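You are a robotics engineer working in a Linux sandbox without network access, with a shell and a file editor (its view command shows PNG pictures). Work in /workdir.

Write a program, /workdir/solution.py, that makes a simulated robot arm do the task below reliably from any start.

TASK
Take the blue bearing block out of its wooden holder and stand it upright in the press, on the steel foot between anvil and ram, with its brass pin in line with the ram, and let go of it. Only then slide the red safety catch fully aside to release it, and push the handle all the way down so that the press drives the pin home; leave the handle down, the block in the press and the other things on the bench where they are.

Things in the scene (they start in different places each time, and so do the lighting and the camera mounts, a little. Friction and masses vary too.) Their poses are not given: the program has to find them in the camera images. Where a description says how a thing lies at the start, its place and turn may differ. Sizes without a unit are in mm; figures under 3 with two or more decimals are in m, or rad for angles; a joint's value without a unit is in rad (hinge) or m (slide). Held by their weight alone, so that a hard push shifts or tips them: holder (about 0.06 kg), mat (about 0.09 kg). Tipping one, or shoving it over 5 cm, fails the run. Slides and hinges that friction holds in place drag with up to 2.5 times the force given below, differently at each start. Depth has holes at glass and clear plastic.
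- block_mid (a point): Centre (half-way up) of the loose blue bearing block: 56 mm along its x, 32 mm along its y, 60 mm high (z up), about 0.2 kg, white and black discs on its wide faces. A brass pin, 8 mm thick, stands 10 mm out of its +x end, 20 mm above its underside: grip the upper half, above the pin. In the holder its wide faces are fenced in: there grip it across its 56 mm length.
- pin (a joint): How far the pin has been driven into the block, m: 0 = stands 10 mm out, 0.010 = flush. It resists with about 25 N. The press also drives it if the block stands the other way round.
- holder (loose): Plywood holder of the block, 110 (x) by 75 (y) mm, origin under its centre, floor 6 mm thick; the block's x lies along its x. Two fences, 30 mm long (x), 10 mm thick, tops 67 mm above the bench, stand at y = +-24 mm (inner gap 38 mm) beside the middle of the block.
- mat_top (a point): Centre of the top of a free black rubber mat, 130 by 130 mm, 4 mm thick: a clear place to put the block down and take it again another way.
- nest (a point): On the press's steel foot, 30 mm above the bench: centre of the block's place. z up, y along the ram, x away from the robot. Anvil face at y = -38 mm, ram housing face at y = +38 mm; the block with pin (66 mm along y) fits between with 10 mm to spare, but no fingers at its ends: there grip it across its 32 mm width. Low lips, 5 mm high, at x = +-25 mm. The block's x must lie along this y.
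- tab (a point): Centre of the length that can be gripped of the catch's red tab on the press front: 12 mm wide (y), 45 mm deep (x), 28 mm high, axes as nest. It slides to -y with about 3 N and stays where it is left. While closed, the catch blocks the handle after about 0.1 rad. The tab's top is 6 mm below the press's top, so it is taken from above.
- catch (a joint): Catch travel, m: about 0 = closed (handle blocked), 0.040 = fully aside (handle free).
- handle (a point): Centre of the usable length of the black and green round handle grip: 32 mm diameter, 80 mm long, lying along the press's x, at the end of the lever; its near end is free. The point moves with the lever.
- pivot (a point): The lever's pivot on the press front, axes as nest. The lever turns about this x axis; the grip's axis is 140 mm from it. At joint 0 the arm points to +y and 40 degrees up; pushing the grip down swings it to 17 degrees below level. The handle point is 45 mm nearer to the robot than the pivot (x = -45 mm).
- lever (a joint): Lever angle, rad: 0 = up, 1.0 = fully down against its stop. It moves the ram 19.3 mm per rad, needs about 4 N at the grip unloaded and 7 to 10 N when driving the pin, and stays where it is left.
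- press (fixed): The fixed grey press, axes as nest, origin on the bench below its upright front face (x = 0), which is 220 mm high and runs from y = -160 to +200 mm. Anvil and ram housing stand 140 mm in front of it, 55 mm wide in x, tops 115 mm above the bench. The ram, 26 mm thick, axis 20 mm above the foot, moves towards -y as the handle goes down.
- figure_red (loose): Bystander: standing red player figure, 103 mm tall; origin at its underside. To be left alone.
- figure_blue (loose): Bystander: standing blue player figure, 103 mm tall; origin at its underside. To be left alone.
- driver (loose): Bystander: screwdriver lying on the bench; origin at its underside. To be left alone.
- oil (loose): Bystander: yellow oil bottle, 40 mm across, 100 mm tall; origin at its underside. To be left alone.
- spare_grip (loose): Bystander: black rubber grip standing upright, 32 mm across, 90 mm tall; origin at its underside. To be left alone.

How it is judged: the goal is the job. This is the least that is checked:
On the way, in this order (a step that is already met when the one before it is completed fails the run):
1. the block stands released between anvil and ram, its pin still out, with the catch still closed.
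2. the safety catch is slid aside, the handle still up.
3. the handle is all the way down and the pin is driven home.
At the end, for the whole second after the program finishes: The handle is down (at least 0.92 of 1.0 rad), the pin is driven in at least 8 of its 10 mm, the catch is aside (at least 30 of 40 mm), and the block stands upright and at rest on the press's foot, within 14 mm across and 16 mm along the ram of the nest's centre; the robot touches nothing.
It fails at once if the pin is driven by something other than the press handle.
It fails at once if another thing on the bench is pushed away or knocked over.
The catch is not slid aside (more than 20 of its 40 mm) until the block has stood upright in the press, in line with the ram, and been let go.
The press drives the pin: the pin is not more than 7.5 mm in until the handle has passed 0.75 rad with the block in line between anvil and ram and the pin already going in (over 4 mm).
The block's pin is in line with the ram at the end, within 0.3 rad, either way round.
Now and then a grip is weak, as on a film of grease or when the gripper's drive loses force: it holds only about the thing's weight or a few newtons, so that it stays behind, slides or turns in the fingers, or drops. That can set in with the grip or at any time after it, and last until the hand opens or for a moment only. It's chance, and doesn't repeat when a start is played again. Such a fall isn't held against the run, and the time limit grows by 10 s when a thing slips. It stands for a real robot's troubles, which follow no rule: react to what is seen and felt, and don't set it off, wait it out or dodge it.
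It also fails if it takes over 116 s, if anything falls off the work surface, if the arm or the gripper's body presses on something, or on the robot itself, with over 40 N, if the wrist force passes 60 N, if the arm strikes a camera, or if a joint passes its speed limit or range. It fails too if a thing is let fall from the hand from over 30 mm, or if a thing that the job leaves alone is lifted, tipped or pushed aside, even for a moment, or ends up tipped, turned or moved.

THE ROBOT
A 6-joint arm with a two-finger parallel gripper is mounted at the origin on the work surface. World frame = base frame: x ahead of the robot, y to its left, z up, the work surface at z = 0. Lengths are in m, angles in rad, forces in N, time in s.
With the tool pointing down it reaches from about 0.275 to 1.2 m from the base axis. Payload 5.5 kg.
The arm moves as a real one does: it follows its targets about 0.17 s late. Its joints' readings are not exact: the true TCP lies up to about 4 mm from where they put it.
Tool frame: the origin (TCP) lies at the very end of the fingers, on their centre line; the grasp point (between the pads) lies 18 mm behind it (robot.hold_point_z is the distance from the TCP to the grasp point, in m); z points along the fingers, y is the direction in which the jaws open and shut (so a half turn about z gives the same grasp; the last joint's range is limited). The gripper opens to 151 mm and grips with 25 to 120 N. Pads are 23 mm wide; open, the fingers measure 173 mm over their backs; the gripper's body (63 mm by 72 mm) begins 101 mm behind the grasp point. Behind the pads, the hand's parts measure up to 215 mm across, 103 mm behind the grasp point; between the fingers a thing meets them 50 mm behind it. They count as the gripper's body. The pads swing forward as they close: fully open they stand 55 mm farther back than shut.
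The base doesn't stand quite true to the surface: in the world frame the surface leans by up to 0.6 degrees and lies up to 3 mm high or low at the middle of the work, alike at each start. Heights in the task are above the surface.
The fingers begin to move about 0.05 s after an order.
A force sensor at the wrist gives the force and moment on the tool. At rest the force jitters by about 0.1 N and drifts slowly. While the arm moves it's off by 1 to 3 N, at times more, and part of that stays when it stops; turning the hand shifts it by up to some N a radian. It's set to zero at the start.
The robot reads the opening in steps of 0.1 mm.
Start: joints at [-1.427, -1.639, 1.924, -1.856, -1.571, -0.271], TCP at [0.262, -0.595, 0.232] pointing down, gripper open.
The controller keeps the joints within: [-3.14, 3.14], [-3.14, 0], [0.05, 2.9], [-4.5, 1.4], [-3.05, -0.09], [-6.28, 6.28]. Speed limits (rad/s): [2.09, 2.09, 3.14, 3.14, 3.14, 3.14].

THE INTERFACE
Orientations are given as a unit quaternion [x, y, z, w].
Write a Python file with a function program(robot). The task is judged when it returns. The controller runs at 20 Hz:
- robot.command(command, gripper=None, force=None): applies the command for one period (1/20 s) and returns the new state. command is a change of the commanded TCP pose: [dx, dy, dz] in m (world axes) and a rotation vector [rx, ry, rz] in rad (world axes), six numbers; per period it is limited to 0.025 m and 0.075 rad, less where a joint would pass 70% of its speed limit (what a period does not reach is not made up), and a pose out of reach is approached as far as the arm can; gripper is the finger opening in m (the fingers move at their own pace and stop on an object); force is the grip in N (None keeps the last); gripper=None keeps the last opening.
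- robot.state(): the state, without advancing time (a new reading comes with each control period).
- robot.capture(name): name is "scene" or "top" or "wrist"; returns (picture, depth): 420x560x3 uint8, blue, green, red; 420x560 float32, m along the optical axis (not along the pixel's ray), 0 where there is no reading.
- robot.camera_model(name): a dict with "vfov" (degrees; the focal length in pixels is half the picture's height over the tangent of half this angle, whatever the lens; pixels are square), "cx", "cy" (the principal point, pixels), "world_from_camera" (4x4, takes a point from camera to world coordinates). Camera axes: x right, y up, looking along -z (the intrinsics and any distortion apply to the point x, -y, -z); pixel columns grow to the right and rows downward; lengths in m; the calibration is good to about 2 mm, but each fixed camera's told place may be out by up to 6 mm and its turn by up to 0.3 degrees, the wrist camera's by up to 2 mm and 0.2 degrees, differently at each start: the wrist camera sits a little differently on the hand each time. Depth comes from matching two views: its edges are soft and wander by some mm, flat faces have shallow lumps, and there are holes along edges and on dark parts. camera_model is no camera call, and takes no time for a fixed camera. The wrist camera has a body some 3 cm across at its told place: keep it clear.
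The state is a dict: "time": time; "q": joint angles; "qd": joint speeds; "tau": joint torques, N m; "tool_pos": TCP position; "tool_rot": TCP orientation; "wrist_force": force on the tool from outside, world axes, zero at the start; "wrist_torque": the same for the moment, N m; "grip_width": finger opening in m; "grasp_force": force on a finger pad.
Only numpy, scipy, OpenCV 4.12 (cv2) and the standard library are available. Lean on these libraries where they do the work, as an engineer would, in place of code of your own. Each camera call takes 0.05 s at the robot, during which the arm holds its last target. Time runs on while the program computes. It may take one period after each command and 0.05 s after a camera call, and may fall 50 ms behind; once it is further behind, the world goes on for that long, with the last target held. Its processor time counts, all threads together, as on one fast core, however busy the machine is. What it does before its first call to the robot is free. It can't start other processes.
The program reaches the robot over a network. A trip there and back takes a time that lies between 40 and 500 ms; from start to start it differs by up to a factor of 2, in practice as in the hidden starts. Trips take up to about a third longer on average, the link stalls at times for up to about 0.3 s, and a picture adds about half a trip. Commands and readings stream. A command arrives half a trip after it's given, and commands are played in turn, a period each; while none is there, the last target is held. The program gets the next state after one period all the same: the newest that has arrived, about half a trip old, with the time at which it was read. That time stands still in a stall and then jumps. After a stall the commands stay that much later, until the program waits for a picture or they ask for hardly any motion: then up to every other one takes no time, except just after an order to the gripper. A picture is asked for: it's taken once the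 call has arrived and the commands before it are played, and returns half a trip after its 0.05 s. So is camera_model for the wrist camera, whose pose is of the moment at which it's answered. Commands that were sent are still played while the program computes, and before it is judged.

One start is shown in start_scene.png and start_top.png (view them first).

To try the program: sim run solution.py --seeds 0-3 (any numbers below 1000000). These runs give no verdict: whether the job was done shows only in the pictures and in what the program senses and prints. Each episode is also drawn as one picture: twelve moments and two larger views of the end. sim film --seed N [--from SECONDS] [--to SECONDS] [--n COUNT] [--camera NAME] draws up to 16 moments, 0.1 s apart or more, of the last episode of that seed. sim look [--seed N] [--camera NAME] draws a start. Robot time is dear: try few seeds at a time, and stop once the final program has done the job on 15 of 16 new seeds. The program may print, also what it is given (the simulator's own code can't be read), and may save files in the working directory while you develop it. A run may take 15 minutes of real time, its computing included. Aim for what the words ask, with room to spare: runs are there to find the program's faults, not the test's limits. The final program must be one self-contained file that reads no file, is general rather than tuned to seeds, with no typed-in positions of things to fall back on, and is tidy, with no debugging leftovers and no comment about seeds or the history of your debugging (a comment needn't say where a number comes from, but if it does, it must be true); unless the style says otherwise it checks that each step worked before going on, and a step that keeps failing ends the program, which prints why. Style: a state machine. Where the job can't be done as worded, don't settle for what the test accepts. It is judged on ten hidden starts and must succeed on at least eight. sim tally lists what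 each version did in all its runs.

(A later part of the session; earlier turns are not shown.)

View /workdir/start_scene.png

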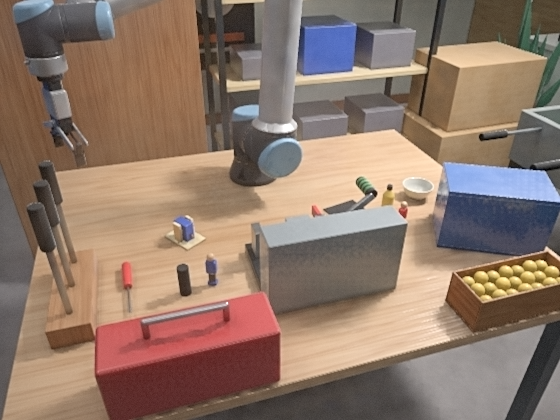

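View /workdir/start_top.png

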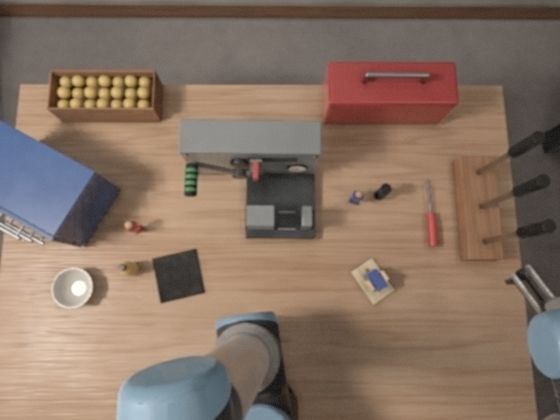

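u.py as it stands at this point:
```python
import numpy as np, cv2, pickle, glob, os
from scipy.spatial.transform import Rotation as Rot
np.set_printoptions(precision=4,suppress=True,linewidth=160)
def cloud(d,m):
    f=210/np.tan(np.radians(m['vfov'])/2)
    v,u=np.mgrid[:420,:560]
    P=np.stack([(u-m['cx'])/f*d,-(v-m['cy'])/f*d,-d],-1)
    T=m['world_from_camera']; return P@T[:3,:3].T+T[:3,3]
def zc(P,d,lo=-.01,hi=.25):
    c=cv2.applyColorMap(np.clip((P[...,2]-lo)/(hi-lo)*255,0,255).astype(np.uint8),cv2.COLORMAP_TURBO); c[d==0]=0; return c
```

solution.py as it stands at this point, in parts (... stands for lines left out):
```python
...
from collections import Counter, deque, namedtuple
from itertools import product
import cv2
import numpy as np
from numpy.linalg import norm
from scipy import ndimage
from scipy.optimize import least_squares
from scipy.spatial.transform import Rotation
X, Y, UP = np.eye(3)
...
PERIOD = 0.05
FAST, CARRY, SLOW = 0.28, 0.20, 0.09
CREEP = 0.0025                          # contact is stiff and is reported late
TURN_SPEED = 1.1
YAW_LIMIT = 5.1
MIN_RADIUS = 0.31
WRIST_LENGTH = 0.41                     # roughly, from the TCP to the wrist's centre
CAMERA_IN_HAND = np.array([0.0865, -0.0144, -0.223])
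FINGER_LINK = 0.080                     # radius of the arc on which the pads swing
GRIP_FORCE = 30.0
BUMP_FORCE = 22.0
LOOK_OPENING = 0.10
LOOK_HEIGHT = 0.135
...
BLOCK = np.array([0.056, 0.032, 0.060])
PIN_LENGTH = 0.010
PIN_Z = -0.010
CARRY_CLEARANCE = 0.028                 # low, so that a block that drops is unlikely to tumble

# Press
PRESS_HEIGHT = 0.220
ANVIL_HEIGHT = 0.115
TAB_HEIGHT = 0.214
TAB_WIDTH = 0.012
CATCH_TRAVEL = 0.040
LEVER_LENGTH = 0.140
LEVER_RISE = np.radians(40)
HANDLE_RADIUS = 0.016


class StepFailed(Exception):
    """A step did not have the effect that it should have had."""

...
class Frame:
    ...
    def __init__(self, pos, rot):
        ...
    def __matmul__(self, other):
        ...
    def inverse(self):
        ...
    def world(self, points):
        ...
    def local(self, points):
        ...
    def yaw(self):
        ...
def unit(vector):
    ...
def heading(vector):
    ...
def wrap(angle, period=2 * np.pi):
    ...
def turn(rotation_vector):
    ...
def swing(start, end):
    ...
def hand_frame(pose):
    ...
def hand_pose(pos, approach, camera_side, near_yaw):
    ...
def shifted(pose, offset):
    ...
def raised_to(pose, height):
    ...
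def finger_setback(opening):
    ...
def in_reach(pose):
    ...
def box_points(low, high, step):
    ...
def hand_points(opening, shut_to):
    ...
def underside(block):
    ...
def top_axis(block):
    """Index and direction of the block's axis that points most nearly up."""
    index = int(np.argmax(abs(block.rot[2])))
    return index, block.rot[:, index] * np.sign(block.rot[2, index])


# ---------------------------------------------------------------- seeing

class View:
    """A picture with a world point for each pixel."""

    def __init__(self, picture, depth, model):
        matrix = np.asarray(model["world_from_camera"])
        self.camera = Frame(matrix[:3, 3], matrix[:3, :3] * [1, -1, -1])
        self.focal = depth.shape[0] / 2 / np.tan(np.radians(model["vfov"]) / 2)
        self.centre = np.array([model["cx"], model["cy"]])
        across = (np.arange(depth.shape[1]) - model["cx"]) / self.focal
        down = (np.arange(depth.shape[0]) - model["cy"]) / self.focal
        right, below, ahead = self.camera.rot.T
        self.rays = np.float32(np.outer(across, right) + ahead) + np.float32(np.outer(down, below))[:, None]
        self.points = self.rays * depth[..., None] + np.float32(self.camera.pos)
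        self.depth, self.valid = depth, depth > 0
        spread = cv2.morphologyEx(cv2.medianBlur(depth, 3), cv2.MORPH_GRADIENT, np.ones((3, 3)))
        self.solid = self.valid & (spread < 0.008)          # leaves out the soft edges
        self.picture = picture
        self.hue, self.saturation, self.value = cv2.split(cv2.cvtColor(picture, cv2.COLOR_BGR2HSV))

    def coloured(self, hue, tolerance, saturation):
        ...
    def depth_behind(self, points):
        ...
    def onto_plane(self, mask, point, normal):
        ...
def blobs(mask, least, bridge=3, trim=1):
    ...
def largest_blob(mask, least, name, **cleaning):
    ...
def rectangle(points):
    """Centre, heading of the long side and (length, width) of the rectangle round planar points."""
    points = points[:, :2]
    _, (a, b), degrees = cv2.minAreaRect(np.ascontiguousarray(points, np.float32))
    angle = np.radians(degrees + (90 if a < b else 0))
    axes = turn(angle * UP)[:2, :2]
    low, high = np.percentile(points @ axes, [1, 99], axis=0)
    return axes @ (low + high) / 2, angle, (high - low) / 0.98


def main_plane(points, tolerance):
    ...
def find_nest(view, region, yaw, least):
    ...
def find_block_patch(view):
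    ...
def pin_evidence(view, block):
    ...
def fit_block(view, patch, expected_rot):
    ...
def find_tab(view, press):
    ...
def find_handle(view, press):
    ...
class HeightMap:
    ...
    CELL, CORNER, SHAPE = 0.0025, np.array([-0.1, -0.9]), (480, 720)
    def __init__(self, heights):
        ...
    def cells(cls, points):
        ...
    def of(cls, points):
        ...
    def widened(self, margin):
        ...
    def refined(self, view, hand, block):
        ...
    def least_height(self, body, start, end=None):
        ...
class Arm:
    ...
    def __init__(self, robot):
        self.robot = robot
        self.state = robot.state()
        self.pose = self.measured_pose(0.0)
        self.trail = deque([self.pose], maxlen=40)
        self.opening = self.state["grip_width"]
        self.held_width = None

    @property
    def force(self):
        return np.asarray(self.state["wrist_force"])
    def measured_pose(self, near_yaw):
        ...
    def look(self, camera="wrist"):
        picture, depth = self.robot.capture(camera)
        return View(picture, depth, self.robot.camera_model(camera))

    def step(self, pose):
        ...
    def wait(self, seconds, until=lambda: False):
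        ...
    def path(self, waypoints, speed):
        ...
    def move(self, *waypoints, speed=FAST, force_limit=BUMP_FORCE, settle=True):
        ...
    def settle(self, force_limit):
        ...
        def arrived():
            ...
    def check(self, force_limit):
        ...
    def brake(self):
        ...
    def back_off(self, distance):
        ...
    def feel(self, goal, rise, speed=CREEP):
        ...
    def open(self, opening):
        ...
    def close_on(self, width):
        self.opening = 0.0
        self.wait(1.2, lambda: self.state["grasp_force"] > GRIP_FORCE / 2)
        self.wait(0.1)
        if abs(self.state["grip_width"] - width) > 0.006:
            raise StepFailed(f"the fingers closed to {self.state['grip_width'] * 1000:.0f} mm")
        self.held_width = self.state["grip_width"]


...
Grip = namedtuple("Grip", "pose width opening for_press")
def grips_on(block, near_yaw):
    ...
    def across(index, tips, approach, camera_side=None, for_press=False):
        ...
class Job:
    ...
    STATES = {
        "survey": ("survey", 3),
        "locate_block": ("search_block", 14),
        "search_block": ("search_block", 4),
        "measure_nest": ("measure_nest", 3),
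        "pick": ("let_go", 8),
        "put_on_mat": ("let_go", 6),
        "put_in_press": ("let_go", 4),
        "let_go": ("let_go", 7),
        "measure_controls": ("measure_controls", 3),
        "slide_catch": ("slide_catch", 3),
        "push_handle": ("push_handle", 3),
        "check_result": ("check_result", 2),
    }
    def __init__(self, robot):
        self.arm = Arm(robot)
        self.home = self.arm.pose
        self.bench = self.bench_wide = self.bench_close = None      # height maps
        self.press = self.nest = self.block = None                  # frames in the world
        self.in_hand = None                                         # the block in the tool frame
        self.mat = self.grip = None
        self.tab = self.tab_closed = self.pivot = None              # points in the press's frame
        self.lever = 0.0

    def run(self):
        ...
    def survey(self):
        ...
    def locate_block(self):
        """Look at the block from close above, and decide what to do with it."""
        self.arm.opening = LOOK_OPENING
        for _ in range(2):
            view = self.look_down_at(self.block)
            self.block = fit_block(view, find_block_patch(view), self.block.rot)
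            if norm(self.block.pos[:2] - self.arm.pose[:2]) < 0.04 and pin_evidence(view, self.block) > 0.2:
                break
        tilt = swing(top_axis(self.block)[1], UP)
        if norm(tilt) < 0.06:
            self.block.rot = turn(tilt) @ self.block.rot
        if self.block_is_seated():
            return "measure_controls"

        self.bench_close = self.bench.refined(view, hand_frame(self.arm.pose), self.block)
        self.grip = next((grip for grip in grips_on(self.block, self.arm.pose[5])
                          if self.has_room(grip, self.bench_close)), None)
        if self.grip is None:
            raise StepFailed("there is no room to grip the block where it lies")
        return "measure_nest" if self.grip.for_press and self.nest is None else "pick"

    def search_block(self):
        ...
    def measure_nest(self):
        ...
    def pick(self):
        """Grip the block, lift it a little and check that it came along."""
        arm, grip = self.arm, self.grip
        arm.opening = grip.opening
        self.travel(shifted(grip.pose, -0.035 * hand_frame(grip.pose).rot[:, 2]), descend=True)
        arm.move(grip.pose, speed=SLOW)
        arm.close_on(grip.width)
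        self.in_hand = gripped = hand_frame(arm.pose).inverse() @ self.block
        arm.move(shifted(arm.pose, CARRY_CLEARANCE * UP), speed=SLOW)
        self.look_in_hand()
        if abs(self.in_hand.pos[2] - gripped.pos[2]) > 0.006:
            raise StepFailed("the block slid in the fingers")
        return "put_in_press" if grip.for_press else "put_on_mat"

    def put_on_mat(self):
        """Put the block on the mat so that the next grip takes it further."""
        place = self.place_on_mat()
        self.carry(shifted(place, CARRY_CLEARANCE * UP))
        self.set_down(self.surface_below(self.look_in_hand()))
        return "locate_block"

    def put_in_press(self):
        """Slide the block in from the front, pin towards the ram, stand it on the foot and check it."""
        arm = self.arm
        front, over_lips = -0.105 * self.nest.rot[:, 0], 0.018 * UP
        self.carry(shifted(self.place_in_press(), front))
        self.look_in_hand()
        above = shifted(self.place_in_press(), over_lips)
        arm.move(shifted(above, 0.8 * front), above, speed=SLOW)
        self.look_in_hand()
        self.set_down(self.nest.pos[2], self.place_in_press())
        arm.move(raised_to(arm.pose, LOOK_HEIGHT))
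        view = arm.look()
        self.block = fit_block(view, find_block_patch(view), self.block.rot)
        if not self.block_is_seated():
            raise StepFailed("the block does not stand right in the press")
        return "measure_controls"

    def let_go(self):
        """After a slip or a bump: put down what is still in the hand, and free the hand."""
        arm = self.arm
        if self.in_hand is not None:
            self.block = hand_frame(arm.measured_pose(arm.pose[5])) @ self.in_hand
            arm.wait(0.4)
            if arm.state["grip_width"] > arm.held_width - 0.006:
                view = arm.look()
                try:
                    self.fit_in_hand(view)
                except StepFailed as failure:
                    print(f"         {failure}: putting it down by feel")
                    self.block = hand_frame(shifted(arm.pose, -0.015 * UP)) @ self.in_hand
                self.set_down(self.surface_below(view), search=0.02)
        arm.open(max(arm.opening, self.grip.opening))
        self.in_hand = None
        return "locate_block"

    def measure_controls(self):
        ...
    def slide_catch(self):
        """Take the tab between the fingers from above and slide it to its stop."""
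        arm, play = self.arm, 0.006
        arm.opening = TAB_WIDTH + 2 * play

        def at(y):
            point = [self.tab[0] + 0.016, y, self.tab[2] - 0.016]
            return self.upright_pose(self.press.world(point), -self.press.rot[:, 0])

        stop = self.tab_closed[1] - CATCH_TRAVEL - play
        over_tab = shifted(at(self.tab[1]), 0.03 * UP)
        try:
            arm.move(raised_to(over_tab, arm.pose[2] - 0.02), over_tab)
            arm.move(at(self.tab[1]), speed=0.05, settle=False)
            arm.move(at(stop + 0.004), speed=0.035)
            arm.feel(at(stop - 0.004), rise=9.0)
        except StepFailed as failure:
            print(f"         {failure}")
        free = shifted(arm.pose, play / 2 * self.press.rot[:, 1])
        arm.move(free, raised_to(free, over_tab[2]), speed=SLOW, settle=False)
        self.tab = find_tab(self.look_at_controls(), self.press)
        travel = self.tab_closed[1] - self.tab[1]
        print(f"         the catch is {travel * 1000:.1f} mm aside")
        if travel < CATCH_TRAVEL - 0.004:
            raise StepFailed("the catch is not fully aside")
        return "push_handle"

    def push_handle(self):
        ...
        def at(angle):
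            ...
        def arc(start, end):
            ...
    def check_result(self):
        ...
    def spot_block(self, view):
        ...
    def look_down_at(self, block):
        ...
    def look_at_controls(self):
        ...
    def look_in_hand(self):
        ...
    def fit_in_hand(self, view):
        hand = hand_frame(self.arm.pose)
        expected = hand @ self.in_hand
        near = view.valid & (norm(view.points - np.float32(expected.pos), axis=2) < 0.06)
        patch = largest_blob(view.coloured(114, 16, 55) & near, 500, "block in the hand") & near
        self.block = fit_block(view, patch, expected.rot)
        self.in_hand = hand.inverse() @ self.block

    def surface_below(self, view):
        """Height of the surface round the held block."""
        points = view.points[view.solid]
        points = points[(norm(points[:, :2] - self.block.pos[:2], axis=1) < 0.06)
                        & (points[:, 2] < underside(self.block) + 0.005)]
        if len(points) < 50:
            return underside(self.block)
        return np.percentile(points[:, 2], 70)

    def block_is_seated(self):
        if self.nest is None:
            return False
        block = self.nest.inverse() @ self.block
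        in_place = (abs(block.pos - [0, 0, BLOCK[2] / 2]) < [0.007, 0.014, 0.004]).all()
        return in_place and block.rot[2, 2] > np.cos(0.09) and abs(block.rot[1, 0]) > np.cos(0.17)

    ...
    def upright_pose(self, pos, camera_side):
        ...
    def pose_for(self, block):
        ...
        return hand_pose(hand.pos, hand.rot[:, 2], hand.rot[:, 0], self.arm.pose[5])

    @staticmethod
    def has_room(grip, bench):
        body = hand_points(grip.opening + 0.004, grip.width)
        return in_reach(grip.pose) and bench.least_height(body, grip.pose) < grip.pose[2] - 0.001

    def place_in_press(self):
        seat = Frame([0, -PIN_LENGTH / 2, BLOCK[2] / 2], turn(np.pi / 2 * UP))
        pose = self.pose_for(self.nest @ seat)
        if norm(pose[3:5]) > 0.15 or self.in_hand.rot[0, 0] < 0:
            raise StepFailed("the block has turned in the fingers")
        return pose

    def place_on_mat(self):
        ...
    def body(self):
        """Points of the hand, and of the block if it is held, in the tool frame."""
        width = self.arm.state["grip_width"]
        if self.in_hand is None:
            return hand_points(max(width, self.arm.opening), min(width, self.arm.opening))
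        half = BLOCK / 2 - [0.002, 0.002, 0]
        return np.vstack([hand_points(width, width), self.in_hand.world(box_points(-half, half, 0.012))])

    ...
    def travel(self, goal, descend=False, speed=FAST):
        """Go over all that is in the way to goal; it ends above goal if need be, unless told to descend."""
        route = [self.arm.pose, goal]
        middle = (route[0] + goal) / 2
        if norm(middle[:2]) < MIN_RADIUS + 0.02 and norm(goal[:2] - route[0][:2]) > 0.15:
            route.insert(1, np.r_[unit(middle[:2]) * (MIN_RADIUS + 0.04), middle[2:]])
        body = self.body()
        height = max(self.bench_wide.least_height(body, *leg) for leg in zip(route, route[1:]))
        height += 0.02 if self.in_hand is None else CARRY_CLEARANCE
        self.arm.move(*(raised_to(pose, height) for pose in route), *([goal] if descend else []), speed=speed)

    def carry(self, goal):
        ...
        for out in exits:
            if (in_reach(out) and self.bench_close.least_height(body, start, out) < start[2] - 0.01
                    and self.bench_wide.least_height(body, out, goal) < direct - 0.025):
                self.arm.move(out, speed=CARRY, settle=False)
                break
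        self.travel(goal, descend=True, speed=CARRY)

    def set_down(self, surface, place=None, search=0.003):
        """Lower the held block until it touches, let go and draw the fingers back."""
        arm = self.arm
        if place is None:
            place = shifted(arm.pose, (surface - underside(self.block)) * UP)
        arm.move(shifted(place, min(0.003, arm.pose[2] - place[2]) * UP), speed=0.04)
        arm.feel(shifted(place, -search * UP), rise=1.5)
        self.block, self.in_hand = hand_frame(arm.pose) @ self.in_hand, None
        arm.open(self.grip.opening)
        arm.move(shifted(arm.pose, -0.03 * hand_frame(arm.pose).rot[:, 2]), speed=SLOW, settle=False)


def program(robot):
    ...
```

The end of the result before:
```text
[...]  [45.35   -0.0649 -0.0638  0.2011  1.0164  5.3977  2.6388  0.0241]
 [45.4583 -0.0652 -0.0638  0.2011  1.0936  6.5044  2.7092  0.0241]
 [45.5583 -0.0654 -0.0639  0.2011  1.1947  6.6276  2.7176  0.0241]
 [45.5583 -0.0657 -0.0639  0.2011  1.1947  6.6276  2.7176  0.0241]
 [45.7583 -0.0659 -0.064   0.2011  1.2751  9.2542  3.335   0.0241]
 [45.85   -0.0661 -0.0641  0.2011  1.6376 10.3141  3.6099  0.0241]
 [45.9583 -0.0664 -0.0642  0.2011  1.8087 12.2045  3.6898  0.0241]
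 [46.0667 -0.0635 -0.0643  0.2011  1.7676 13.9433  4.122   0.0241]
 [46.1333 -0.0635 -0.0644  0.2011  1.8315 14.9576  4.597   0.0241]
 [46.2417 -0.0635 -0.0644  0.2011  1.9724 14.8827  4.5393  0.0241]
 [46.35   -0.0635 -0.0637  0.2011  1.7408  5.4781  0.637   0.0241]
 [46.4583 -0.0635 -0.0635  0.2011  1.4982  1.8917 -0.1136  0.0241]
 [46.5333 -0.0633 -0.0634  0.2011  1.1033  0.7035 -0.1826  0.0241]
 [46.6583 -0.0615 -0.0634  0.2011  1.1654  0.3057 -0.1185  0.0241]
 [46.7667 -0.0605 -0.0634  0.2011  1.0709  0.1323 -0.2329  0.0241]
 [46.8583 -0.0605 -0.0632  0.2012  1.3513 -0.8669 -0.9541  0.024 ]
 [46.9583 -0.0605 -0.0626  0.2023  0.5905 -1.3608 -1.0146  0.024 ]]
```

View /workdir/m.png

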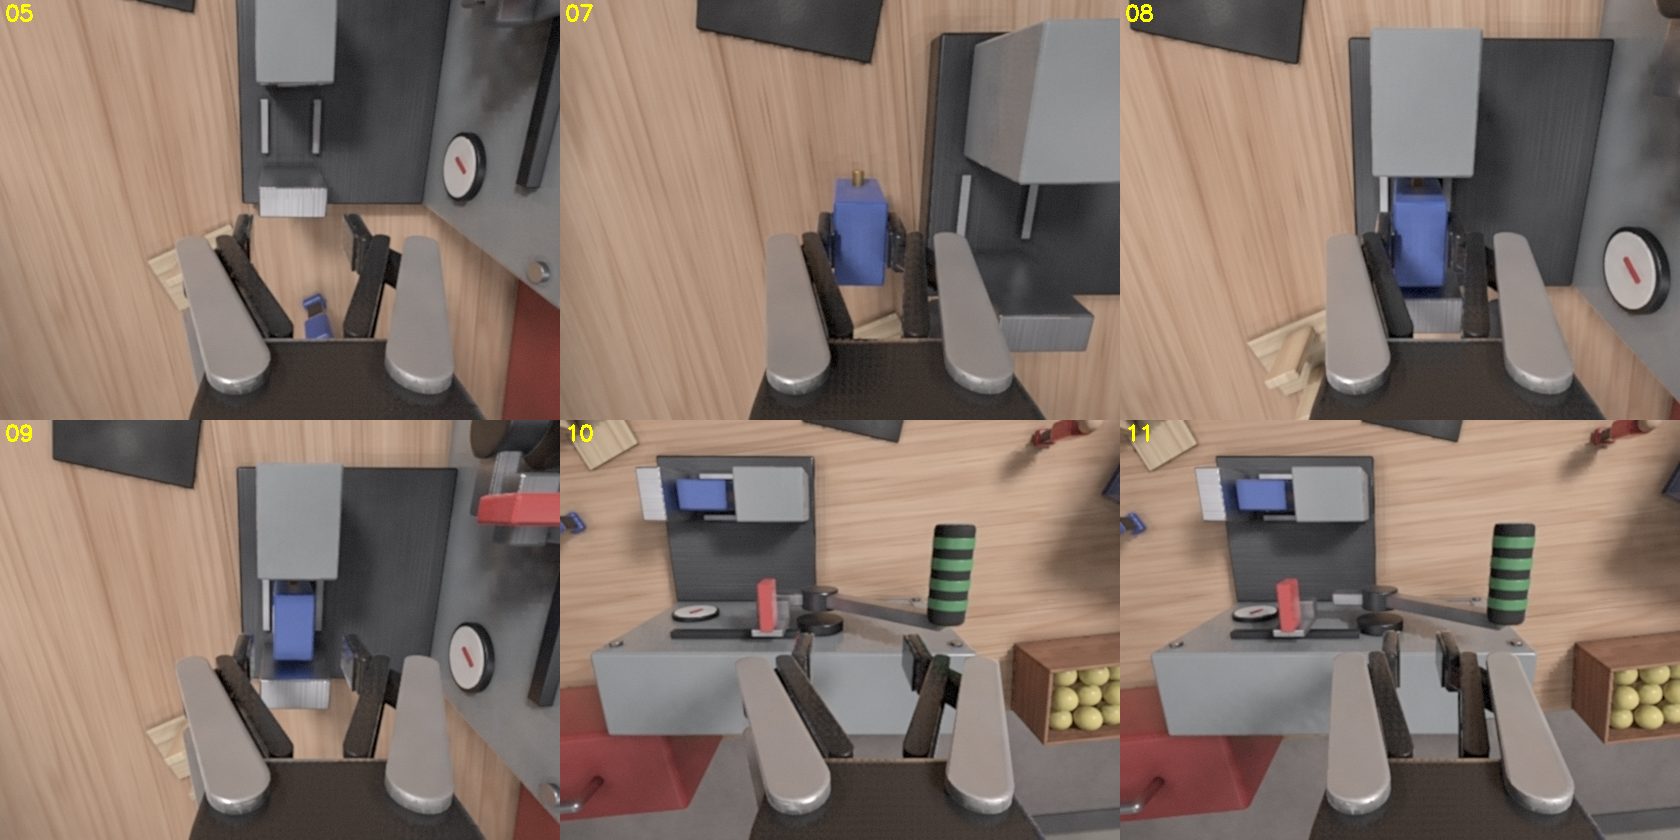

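```bash
cd /workdir; python3 - <<'E'
s=open('solution.py').read()
def rep(a,b):
    global s
    assert s.count(a)==1,a
    s=s.replace(a,b)
rep("CATCH_TRAVEL = 0.040\n","CATCH_TRAVEL = 0.040\nCATCH_SLACK = 0.008                     # a closed catch may stand a little way along its slide\n")
rep("""        try:
            arm.move(raised_to(over_tab""","""        at_stop = False
        try:
            arm.move(raised_to(over_tab""")
rep("at(stop + 0.004), speed=0.035)","at(stop + CATCH_SLACK + 0.002), speed=0.035)")
rep("arm.feel(at(stop - 0.004), rise=9.0)","at_stop = arm.feel(at(stop - 0.008), rise=8.0, speed=2 * CREEP)")
rep("if travel < CATCH_TRAVEL - 0.004:","if travel < CATCH_TRAVEL - (CATCH_SLACK if at_stop else 0.002):")
open('solution.py','w').write(s)
E
cat solution.py hook.py > dev.py && sim run dev.py --seeds 1-3
```

```text
seed 1: ran (67.08 s, 0.11 s of it while the program computed)
  peaks (forces smoothed over 0.04 s; joint_speed as a share of its limit): {'wrist_N': 28.98, 'joint_speed': 0.46}
  printed:
      0.0 s  survey
    key 4615
      0.0 s  locate_block
               fit 1 [ 0.4657 -0.3258  0.0391] up [ 0.   -0.01  1.  ] yaw -0.07 pin 0.40  
      2.4 s  pick
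               fit 2 [ 0.4688 -0.326   0.0663] up [0.01 0.   1.  ] yaw -0.05 pin 0.00 hand [ 0.  -3.1 -1.3] 
      6.6 s  put_on_mat
               fit 3 [0.4333 0.1651 0.0619] up [-0.01  0.01  1.  ] yaw 0.98 pin 0.00 hand [ 0.  -3.  -1.2] 
               feel True moved 4.3 f0 1.7 peak 31.0
     16.8 s  locate_block
               fit 4 [0.4321 0.1656 0.0351] up [-0.  0.  1.] yaw 0.98 pin 0.83  
     17.9 s  measure_nest
     21.3 s  pick
               fit 6 [0.4274 0.1642 0.0621] up [-0.01  0.    1.  ] yaw 0.98 pin 0.69 hand [-3.8 -3.1  1.4] 
     26.8 s  put_in_press
               fit 7 [ 0.4595 -0.0969  0.0624] up [ 0.   -0.01  1.  ] yaw 1.68 pin 0.83 hand [-3.8 -3.   1.4] 
               fit 8 [ 0.5636 -0.0858  0.0804] up [0. 0. 1.] yaw 1.72 pin 0.00 hand [-4.2 -3.   1.4] nest [-0.1 -5.4 48. ]
               feel True moved 3.3 f0 3.1 peak 7.3
               fit 9 [ 0.5623 -0.0854  0.0626] up [-0.01  0.    1.  ] yaw 1.64 pin 0.00  nest [-1.3 -4.9 30.2]
     37.6 s  measure_controls
     41.0 s  slide_catch
               feel True moved 6.1 f0 5.9 peak 23.9
             the catch is 36.9 mm aside
     49.6 s  push_handle
               feel True moved 6.1 f0 7.8 peak 27.7
             the handle is 1.00 rad down
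     62.9 s  check_result
               fit 13 [ 0.5686 -0.0926  0.063 ] up [-0. -0.  1.] yaw 1.67 pin 0.00  nest [  4.1 -12.6  30.6]
    Done: the block is in the press and the handle is down.
    nest [-0.1387 -0.0948  0.0324] tab [-0.0556 -0.0093  0.2169] pivot [-0.0717  0.0351  0.1517]
seed 2: ran (66.97 s, 0.11 s of it while the program computed)
  peaks (forces smoothed over 0.04 s; joint_speed as a share of its limit): {'wrist_N': 22.88, 'joint_speed': 0.44}
  printed:
      0.0 s  survey
    key 70153
      0.0 s  locate_block
               fit 1 [ 0.4652 -0.3259  0.0391] up [0. 0. 1.] yaw -0.68 pin 0.73  
      2.6 s  pick
               fit 2 [ 0.4658 -0.327   0.0661] up [0. 0. 1.] yaw -0.68 pin 0.00 hand [ 0.5 -1.2 -1. ] 
      7.0 s  put_on_mat
               fit 3 [0.4413 0.1868 0.062 ] up [0. 0. 1.] yaw 1.43 pin 0.00 hand [ 0.3 -1.3 -1. ] 
               feel True moved 4.2 f0 2.5 peak 23.3
     17.5 s  locate_block
               fit 4 [0.4405 0.1868 0.035 ] up [-0.01 -0.    1.  ] yaw 1.43 pin 0.98  
     18.7 s  measure_nest
     21.6 s  pick
               fit 6 [0.4388 0.1846 0.0596] up [-0.01 -0.    1.  ] yaw 1.43 pin 0.90 hand [-2.4 -1.3  3.8] 
     27.0 s  put_in_press
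               fit 7 [ 0.4334 -0.0235  0.0623] up [0. 0. 1.] yaw 1.49 pin 0.94 hand [-2.3 -1.5  3.8] 
               fit 8 [ 0.538  -0.0337  0.0803] up [-0.  0.  1.] yaw 1.47 pin 0.00 hand [-2.7 -1.6  3.7] nest [-0.1 -5.4 48. ]
               feel True moved 3.7 f0 2.4 peak 7.4
               fit 9 [ 0.5374 -0.0332  0.0622] up [-0.01 -0.01  1.  ] yaw 1.48 pin 0.00  nest [-0.7 -4.9 30. ]
     38.1 s  measure_controls
     41.3 s  slide_catch
               feel True moved 8.1 f0 4.6 peak 20.5
             the catch is 36.3 mm aside
     50.3 s  push_handle
               feel True moved 4.3 f0 6.7 peak 23.8
             the handle is 0.98 rad down
     62.8 s  check_result
               fit 13 [ 0.5399 -0.0384  0.0627] up [-0.01 -0.01  1.  ] yaw 1.46 pin 0.00  nest [ 2.2 -9.8 30.4]
    Done: the block is in the press and the handle is down.
    nest [-0.1444 -0.0869  0.0323] tab [-0.0633  0.0015  0.2164] pivot [-0.0798  0.0484  0.1487]
seed 3: ran (72.49 s, 0.17 s of it while the program computed)
  peaks (forces smoothed over 0.04 s; joint_speed as a share of its limit): {'wrist_N': 38.47, 'joint_speed': 0.43}
  printed:
      0.0 s  survey
    key 38124
      0.0 s  locate_block
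               fit 1 [ 0.4007 -0.2965  0.0383] up [ 0.01 -0.    1.  ] yaw -0.36 pin 0.98  
      2.6 s  pick
               fit 2 [ 0.402  -0.2974  0.0658] up [0.01 0.   1.  ] yaw -0.36 pin 0.00 hand [ 0.4 -1.5 -1.5] 
      7.4 s  put_on_mat
               fit 3 [0.3633 0.2238 0.0621] up [-0. -0.  1.] yaw 1.47 pin 0.00 hand [ 0.3 -1.5 -1.6] 
               feel True moved 3.9 f0 2.7 peak 40.1
     18.5 s  locate_block
               fit 4 [0.3618 0.224  0.0342] up [-0. -0.  1.] yaw 1.47 pin 0.88  
     19.7 s  measure_nest
     23.4 s  pick
               fit 6 [0.3596 0.2225 0.0616] up [-0.01  0.01  1.  ] yaw 1.51 pin 0.44 hand [-1.8 -2.1  1. ] 
     29.9 s  put_in_press
               fit 7 [ 0.4212 -0.1319  0.0618] up [ 0.01 -0.01  1.  ] yaw 1.57 pin 0.98 hand [-1.4 -1.9  1. ] 
               fit 8 [ 0.5262 -0.1302  0.0799] up [-0.  0.  1.] yaw 1.59 pin 0.00 hand [-1.9 -1.7  1. ] nest [ 0.2 -5.5 48. ]
               feel True moved 2.8 f0 2.6 peak 9.3
               fit 9 [ 0.5245 -0.1297  0.0621] up [-0.01  0.    1.  ] yaw 1.61 pin 0.00  nest [-1.5 -5.  30.3]
     42.1 s  measure_controls
     45.5 s  slide_catch
               feel True moved 6.4 f0 5.0 peak 27.2
             the catch is 36.1 mm aside
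     54.7 s  push_handle
               feel True moved 4.7 f0 6.8 peak 27.4
             the handle is 1.00 rad down
     67.9 s  check_result
               fit 13 [ 0.5279 -0.1364  0.0622] up [-0.01 -0.01  1.  ] yaw 1.61 pin 0.00  nest [  1.6 -11.7  30.4]
    Done: the block is in the press and the handle is down.
    nest [-0.1399 -0.0823  0.0318] tab [-0.0587  0.0029  0.2167] pivot [-0.0757  0.0501  0.1496]
seed 1 drawn, picture: /workdir/pics/film_13_1.png
seed 2 drawn, picture: /workdir/pics/film_13_2.png
seed 3 drawn, picture: /workdir/pics/film_13_3.png
3 run
```

View /workdir/pics/film_13_3.png

```bash
cd /workdir; cat > plot.py <<'E'
from u import *
import sys
L=np.array(pickle.load(open(f'd/r{sys.argv[1]}_log.pkl','rb')));t=L[:,0];W=1800;im=np.full((900,W,3),255,'u1');x=t/t[-1]*W
for s in range(0,int(t[-1]),2): u=int(s/t[-1]*W);im[:,u]=220;cv2.putText(im,str(s),(u,12),0,.4,0)
for y in range(0,900,100): im[y]=220
for v,c in((600-(L[:,7]-.2)*1e3,(0,0,255)),(300-L[:,8]*500,(0,160,0)),(600-L[:,9]*1500,(255,0,0)),(300-L[:,6]*50,(200,0,200)),(899-np.linalg.norm(L[:,10:13],axis=1)*10,(0,0,0)),(899-L[:,13]*1500,(0,160,255))):
    cv2.polylines(im,[np.c_[x,v].astype('i4')],0,c)
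cv2.imwrite('m.png',im)
E
python3 plot.py 38124
```

View /workdir/m.png

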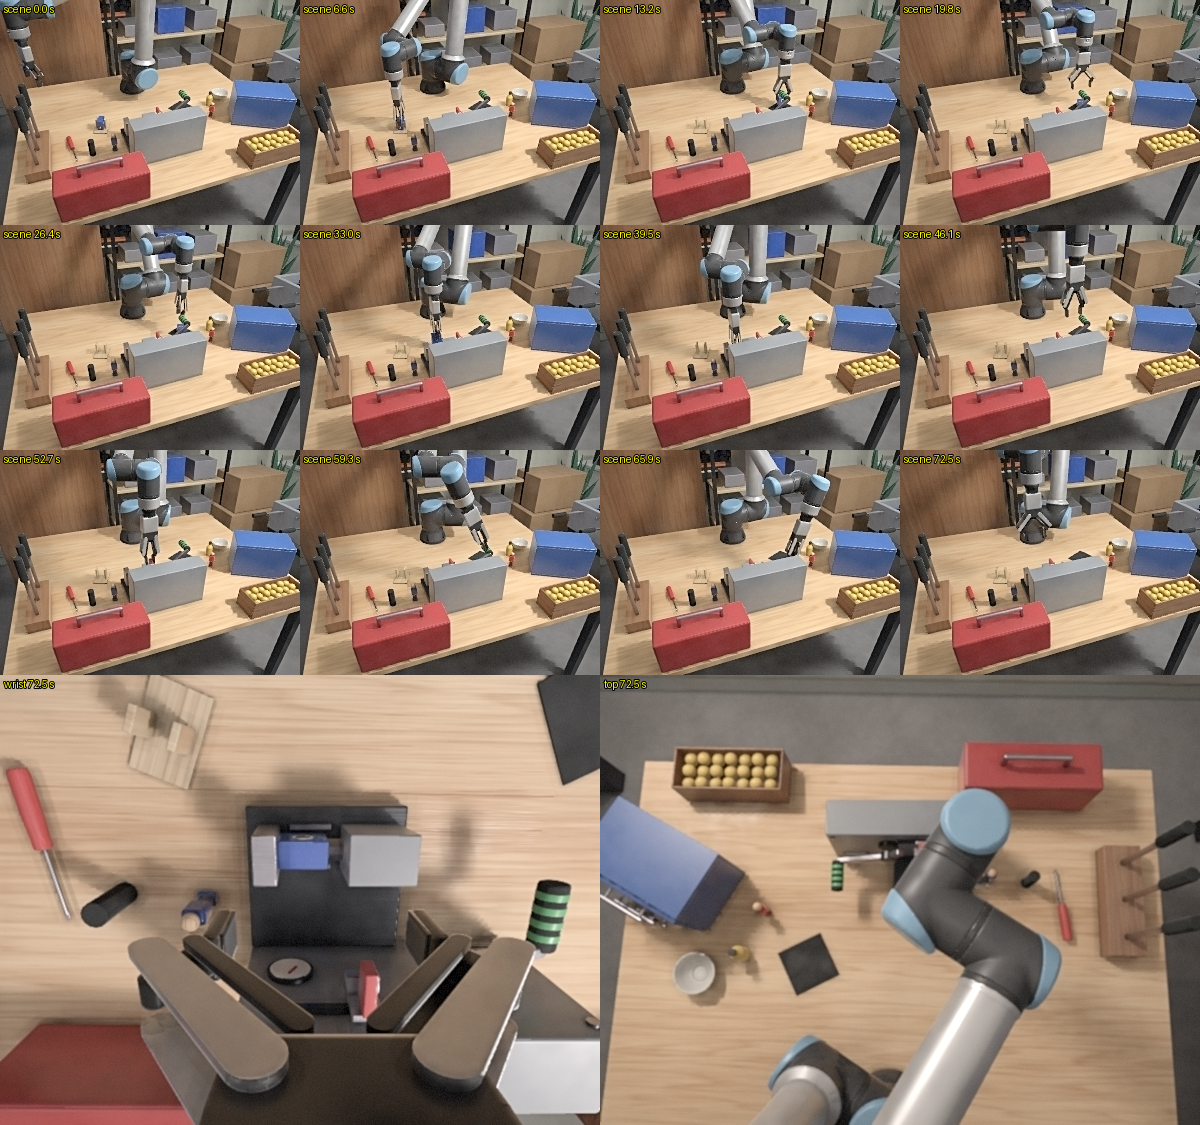

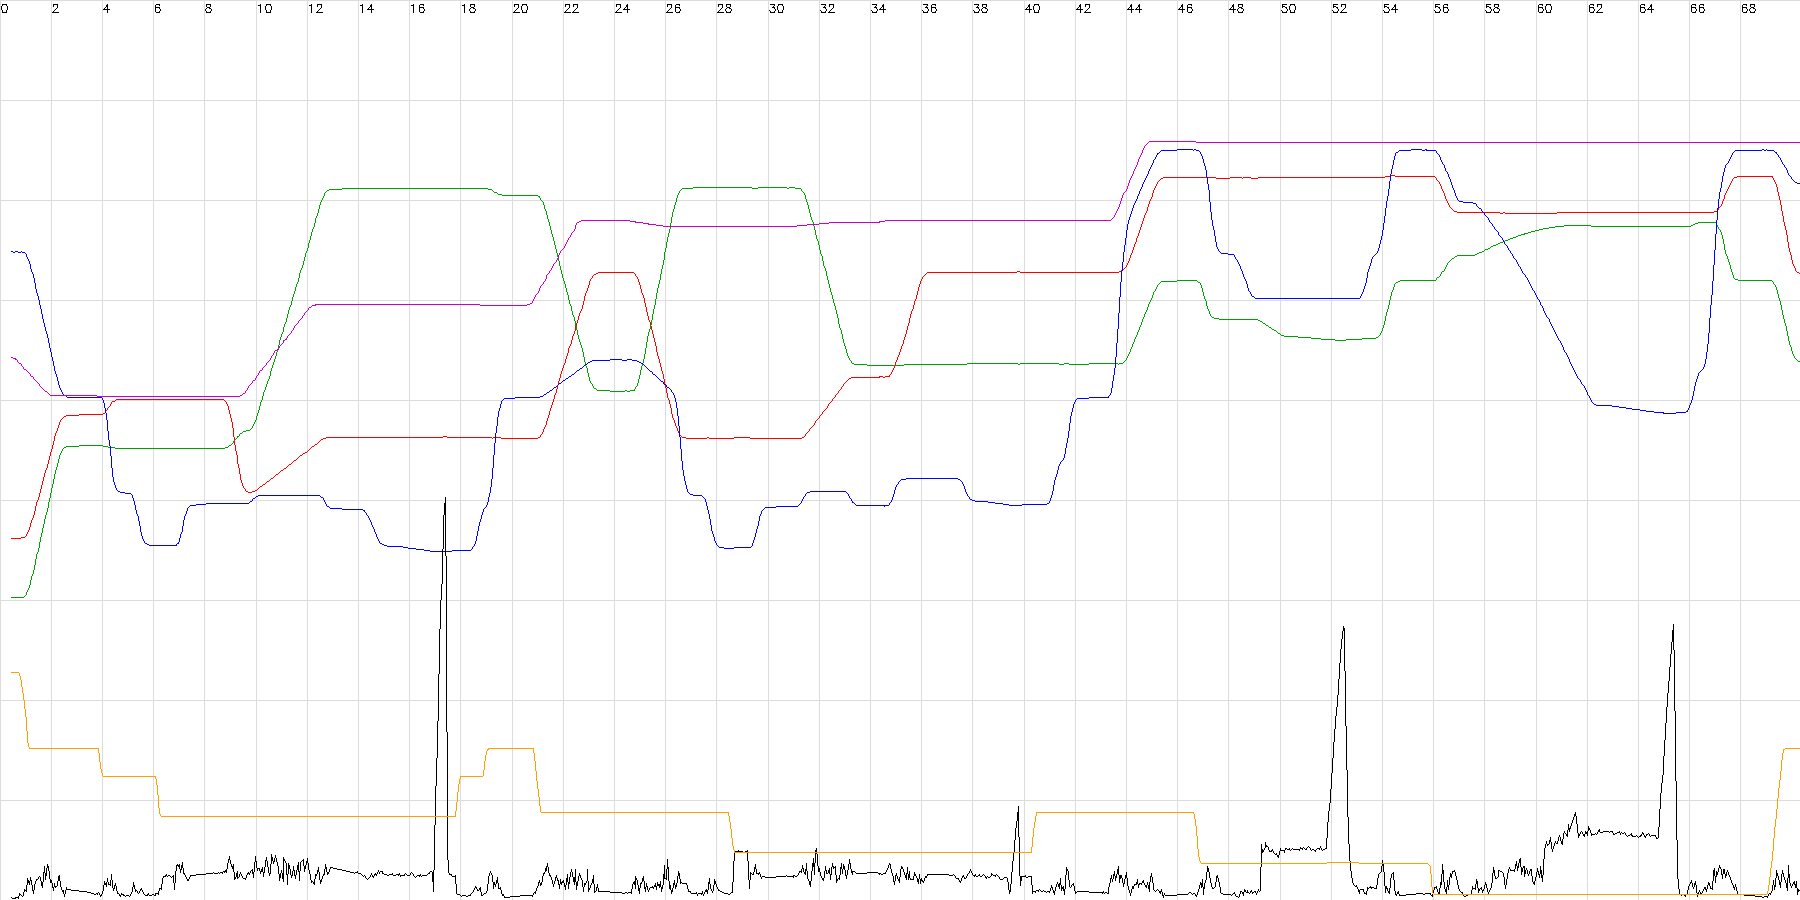

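```bash
cd /workdir; cat > ed.py <<'E'
class Ed:
    def __init__(s,f='solution.py'): s.f=f;s.s=open(f).read()
    def __call__(s,a,b):
        assert s.s.count(a)==1,(s.s.count(a),a)
        s.s=s.s.replace(a,b);open(s.f,'w').write(s.s)
E
python3 - <<'E'
from ed import *
rep=Ed()
rep('''    def __init__(self, picture, depth, model):
        matrix = np.asarray(model["world_from_camera"])
        self.camera = Frame(matrix[:3, 3], matrix[:3, :3] * [1, -1, -1])
''','''    def __init__(self, picture, depth, model, camera):
        self.camera = camera
''')
rep('''class View:
''','''def camera_frame(model):
    """The camera's frame with x right, y down and z ahead."""
    matrix = np.asarray(model["world_from_camera"])
    return Frame(matrix[:3, 3], matrix[:3, :3] * [1, -1, -1])


class View:
''')
rep('''        self.held_width = None

''','''        self.held_width = None
        self.models = {name: robot.camera_model(name) for name in ("top", "wrist")}
        self.camera_mount = hand_frame(self.pose).inverse() @ camera_frame(self.models["wrist"])

''')
rep('''        return View(picture, depth, self.robot.camera_model(camera))
''','''        self.state, model = self.robot.state(), self.models[camera]
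        if camera == "wrist":
            return View(picture, depth, model, hand_frame(self.measured_pose(0.0)) @ self.camera_mount)
        return View(picture, depth, model, camera_frame(model))
''')
rep('''        hand = hand_frame(self.arm.pose)
        expected''','''        hand = view.camera @ self.arm.camera_mount.inverse()
        expected''')
rep('''    angle = np.radians(degrees + (90 if a < b else 0))
    axes = turn(angle * UP)[:2, :2]
    low, high = np.percentile(points @ axes, [1, 99], axis=0)
    return axes @ (low + high) / 2, angle, (high - low) / 0.98
''','''    angles = np.radians(degrees + (90 if a < b else 0) + np.arange(-4, 4.1, 0.4))
    axes = turn(np.outer(angles, UP))[:, :2, :2]
    low, high = np.percentile(points @ axes, [0.5, 99.5], axis=1)
    best = np.argmin(np.prod(high - low, axis=1))
    return axes[best] @ (low + high)[best] / 2, angles[best], (high - low)[best] / 0.99
''')
rep('''    def set_down(self, surface, place=None, search=0.003):
        """Lower the held block until it touches, let go and draw the fingers back."""
        arm = self.arm
        if place is None:
            place = shifted(arm.pose, (surface - underside(self.block)) * UP)
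        arm.move(shifted(place, min(0.003, arm.pose[2] - place[2]) * UP), speed=0.04)
        arm.feel(shifted(place, -search * UP), rise=1.5)
''','''    def set_down(self, place):
        """Lower the hand to place, or until the block touches; let go and draw the fingers back."""
        arm = self.arm
        arm.move(shifted(place, min(0.0015, arm.pose[2] - place[2]) * UP), speed=0.04, force_limit=10.0)
        arm.feel(place, rise=1.5, speed=0.6 * CREEP)
''')
rep("self.set_down(self.nest.pos[2], self.place_in_press())","self.set_down(self.place_in_press())")
rep("self.set_down(self.surface_below(self.look_in_hand()))","self.set_down(self.place_below(self.look_in_hand()))")
rep('''                    print(f"         {failure}: putting it down by feel")
                    self.block = hand_frame(shifted(arm.pose, -0.015 * UP)) @ self.in_hand
                self.set_down(self.surface_below(view), search=0.02)
''','''                    print(f"         {failure}: allowing for the block having slid down")
                    self.in_hand.pos[2] += 0.015
                self.set_down(self.place_below(view))
''')
a=rep.s.index("    def surface_below");b=rep.s.index("    def block_is_seated")
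rep(rep.s[a:b],'''    def check_grip(self, tolerance):
        before = self.in_hand.pos[2]
        self.look_in_hand()
        if abs(self.in_hand.pos[2] - before) > tolerance:
            raise StepFailed("the block slid in the fingers")

''')
rep('''    def place_in_press(self):
''','''    def place_below(self, view):
        """Hand pose for the block on the surface that is seen round it."""
        block = hand_frame(self.arm.pose) @ self.in_hand
        points = view.points[view.solid]
        gaps = underside(block) - points[norm(points[:, :2] - block.pos[:2], axis=1) < 0.06, 2]
        gaps = gaps[gaps > -0.005]
        return shifted(self.arm.pose, -UP * (np.percentile(gaps, 30) if len(gaps) > 50 else 0))

    def place_in_press(self):
        """Hand pose for the block on the foot, with equal room at the anvil and at the pin."""
''')
rep('''        self.look_in_hand()
        if abs(self.in_hand.pos[2] - gripped.pos[2]) > 0.006:
            raise StepFailed("the block slid in the fingers")
''','''        self.check_grip(0.005)
''')
rep("self.in_hand = gripped = ","self.in_hand = ")
rep('''        self.look_in_hand()
        above =''','''        self.check_grip(0.003)
        above =''')
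rep("[0.007, 0.014, 0.004]","[0.009, 0.016, 0.004]")
rep('''        self.held_width = self.state["grip_width"]
''','''        if self.state["grasp_force"] < GRIP_FORCE / 3:
            raise StepFailed("the grip is weak")
        self.held_width = self.state["grip_width"]
''')
rep('''        height += 0.02 if self.in_hand is None else CARRY_CLEARANCE
''','''        if self.in_hand is None:
            height = max(height, self.block.pos[2] + BLOCK[2] / 2) + 0.02
        else:
            height += CARRY_CLEARANCE
''')
rep('''        for _ in range(2):
            view = self.look_down_at(self.block)
            self.block = fit_block(view, find_block_patch(view), self.block.rot)
''','''        for last_look in (False, True):
            view = self.look_down_at(self.block)
            try:
                self.block = fit_block(view, find_block_patch(view), self.block.rot)
            except StepFailed:
                if last_look:
                    raise
                self.spot_block(view)
                continue
''')
rep("rise=8.0, speed=2 * CREEP","rise=6.0, speed=2 * CREEP")
h=Ed('hook.py')
a=h.s.index("def _look");b=h.s.index("Arm.look=")
h(h.s[a:b],'''_lk=Arm.look
def _look(self,camera='wrist'):
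    v=_lk(self,camera);p,d=v.picture,v.depth;m=dict(self.models[camera]);T=np.eye(4);T[:3,:3]=v.camera.rot*[1,-1,-1];T[:3,3]=v.camera.pos;m['world_from_camera']=T
    if _D['key'] is None: _D['key']=int(p.sum())%100000;print('key',_D['key'])
    _pk.dump(((p,d),m,self.state),open(f"/workdir/d/r{_D['key']}_{len(_D['views']):02d}.pkl",'wb'));_D['views'].append(1);_save()
    return v
''')
E
cat > fault.py <<'E'

def _inject(name,lean,where):
    orig=getattr(Job,name);done=[]
    def f(self):
        if done: return orig(self)
        done.append(1);arm=self.arm
        g=arm.pose.copy();g[:3]=[*where,.075];self.carry(g)
        self.look_in_hand();z0=underside(hand_frame(self.place_below(arm.look()))@self.in_hand)
        b=Frame(self.block.pos,turn(lean*hand_frame(arm.pose).rot[:,1])@self.block.rot);b.pos[2]+=z0+.012-underside(b)
        arm.move(self.pose_for(b));w=arm.held_width;arm.open(.11);arm.wait(.4);arm.move(shifted(arm.pose,.07*UP),shifted(g,.02*UP));arm.open(0.);arm.held_width=w
        raise StepFailed('INJECTED')
    setattr(Job,name,f)
E
(cat solution.py hook.py fault.py; echo "_inject('put_on_mat',.7,(.40,-.08))") > f1.py
(cat solution.py hook.py fault.py; echo "_inject('put_in_press',-1.0,(.40,-.02))") > f2.py
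sim run f1.py --seeds 4; sim run f2.py --seeds 5
```

```text
seed 4: ran (104.88 s, 0.22 s of it while the program computed)
  peaks (forces smoothed over 0.04 s; joint_speed as a share of its limit): {'wrist_N': 30.91, 'joint_speed': 0.64}
  printed:
      0.0 s  survey
    key 13496
      0.4 s  locate_block
               fit 1 [ 0.4291 -0.3714  0.0371] up [ 0. -0.  1.] yaw -0.59 pin 0.52  
      3.0 s  pick
               fit 2 [ 0.4303 -0.3726  0.0643] up [ 0.01 -0.    1.  ] yaw -0.59 pin 0.00 hand [ 0.3 -1.6 -1.2] 
      7.1 s  put_on_mat
               fit 3 [ 0.4011 -0.081   0.0763] up [0.01 0.01 1.  ] yaw -0.58 pin 0.00 hand [ 0.2 -1.4 -1.3] 
     16.0 s  put_on_mat failed: INJECTED
     16.0 s  let_go
     17.2 s  locate_block
               fit 5 [ 0.4173 -0.067   0.016 ] up [ 0.   -1.   -0.01] yaw -0.61 pin 0.65  
     18.6 s  pick
               fit 6 [ 0.4173 -0.0651  0.0429] up [ 0. -1. -0.] yaw -0.60 pin 0.94 hand [-1.  -1.6 -9.8] 
     23.6 s  put_on_mat
               fit 7 [0.4627 0.2438 0.0479] up [ 0. -1. -0.] yaw 2.81 pin 1.00 hand [-0.7 -1.3 -9.7] 
               feel False moved 1.2 f0 2.4 peak 2.5
     30.8 s  locate_block
               fit 8 [0.4613 0.2447 0.0187] up [-0. -1.  0.] yaw 2.81 pin 1.00  
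     33.2 s  pick
               fit 9 [0.4589 0.2445 0.0446] up [-0. -1.  0.] yaw 2.83 pin 0.58 hand [ 3.5 -2.2  0.1] 
     37.9 s  put_on_mat
               fit 10 [0.4611 0.2487 0.0599] up [-0.03  0.04  1.  ] yaw -2.64 pin 0.31 hand [ 9.  -1.1 -2.3] 
     43.8 s  put_on_mat failed: the hand met something
     43.8 s  let_go
               fit 11 [0.4626 0.245  0.0388] up [-0.01 -0.07  1.  ] yaw -2.66 pin 0.85 hand [ 7.9 -1.7  2.1] 
               feel True moved 0.8 f0 2.9 peak 5.1
     47.6 s  locate_block
     54.7 s  locate_block failed: cannot see the block
     54.7 s  search_block
     60.0 s  locate_block
     67.0 s  locate_block failed: cannot see the block
     67.0 s  search_block
     72.2 s  locate_block
     79.2 s  locate_block failed: cannot see the block
     79.2 s  search_block
     84.3 s  locate_block
     91.2 s  locate_block failed: cannot see the block
     91.2 s  search_block
     96.4 s  locate_block
    103.5 s  locate_block failed: cannot see the block
    Giving up after 4 tries of search_block: cannot see the block
    nest None tab None pivot None
seed 4 drawn, picture: /workdir/pics/film_14_4.png
1 run
seed 5: ran (119.58 s, 0.55 s of it while the program computed)
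  peaks (forces smoothed over 0.04 s; joint_speed as a share of its limit): {'wrist_N': 7.77, 'joint_speed': 0.62}
  printed:
      0.0 s  survey
    key 7800
      0.6 s  locate_block
               fit 1 [ 0.437  -0.3266  0.0373] up [0.   0.01 1.  ] yaw -0.63 pin 0.46  
      3.3 s  pick
               fit 2 [ 0.4373 -0.3272  0.0556] up [-0.  0.  1.] yaw -0.63 pin 0.00 hand [ 0.3 -0.6  7.7] 
      7.4 s  pick failed: the block slid in the fingers
      7.4 s  let_go
               fit 3 [ 0.4373 -0.3273  0.0556] up [0. 0. 1.] yaw -0.64 pin 0.02 hand [ 0.3 -0.6  7.7] 
               feel False moved 1.1 f0 2.2 peak 1.9
     11.3 s  locate_block
               fit 4 [ 0.4374 -0.3269  0.0374] up [0.01 0.   1.  ] yaw -0.64 pin 0.98  
     12.7 s  pick
               fit 5 [ 0.4377 -0.3276  0.0646] up [0.01 0.01 1.  ] yaw -0.62 pin 0.00 hand [ 0.4 -0.8 -1.3] 
     17.0 s  put_on_mat
               fit 6 [0.3608 0.2518 0.0619] up [ 0. -0.  1.] yaw 1.45 pin 0.00 hand [ 0.1 -1.1 -1.4] 
               feel False moved 1.1 f0 1.7 peak 2.0
     25.5 s  locate_block
               fit 7 [0.3602 0.2512 0.0329] up [-0.01  0.    1.  ] yaw 1.45 pin 0.85  
     27.1 s  measure_nest
     30.2 s  pick
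               fit 9 [0.3589 0.2523 0.0602] up [-0.01  0.01  1.  ] yaw 1.46 pin 0.79 hand [ 1.  -1.4  1. ] 
     35.9 s  put_in_press
               fit 10 [ 0.3989 -0.0184  0.074 ] up [-0.01  0.01  1.  ] yaw 1.45 pin 0.62 hand [ 1.4 -1.3  1. ] 
     44.7 s  put_in_press failed: INJECTED
     44.7 s  let_go
     45.9 s  locate_block
               fit 12 [0.3517 0.008  0.0157] up [ 0.   -1.   -0.01] yaw -0.06 pin 1.00  
               fit 13 [0.3509 0.0098 0.0159] up [ 0.   -1.   -0.01] yaw -0.08 pin 0.98  
     50.8 s  pick
               fit 14 [0.3522 0.0106 0.0433] up [ 0.01 -1.   -0.  ] yaw -0.06 pin 0.75 hand [ 4.7 -1.2 -1.1] 
     57.4 s  put_on_mat
               fit 15 [0.3611 0.2511 0.0615] up [ 0.01 -0.03  1.  ] yaw 0.19 pin 0.85 hand [ 5.4 -1.2 -1.1] 
               feel False moved 1.0 f0 1.8 peak 2.0
     63.8 s  locate_block
     68.5 s  locate_block failed: cannot see the block
     68.5 s  search_block
     73.7 s  locate_block
     80.9 s  locate_block failed: cannot see the block
     80.9 s  search_block
     86.1 s  locate_block
     93.4 s  locate_block failed: cannot see the block
     93.4 s  search_block
     98.7 s  locate_block
    105.8 s  locate_block failed: cannot see the block
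    105.8 s  search_block
    111.1 s  locate_block
    118.2 s  locate_block failed: cannot see the block
    Giving up after 4 tries of search_block: cannot see the block
    nest [-0.1373 -0.0846  0.0306] tab None pivot None
seed 5 drawn, picture: /workdir/pics/film_15_5.png
1 run
```

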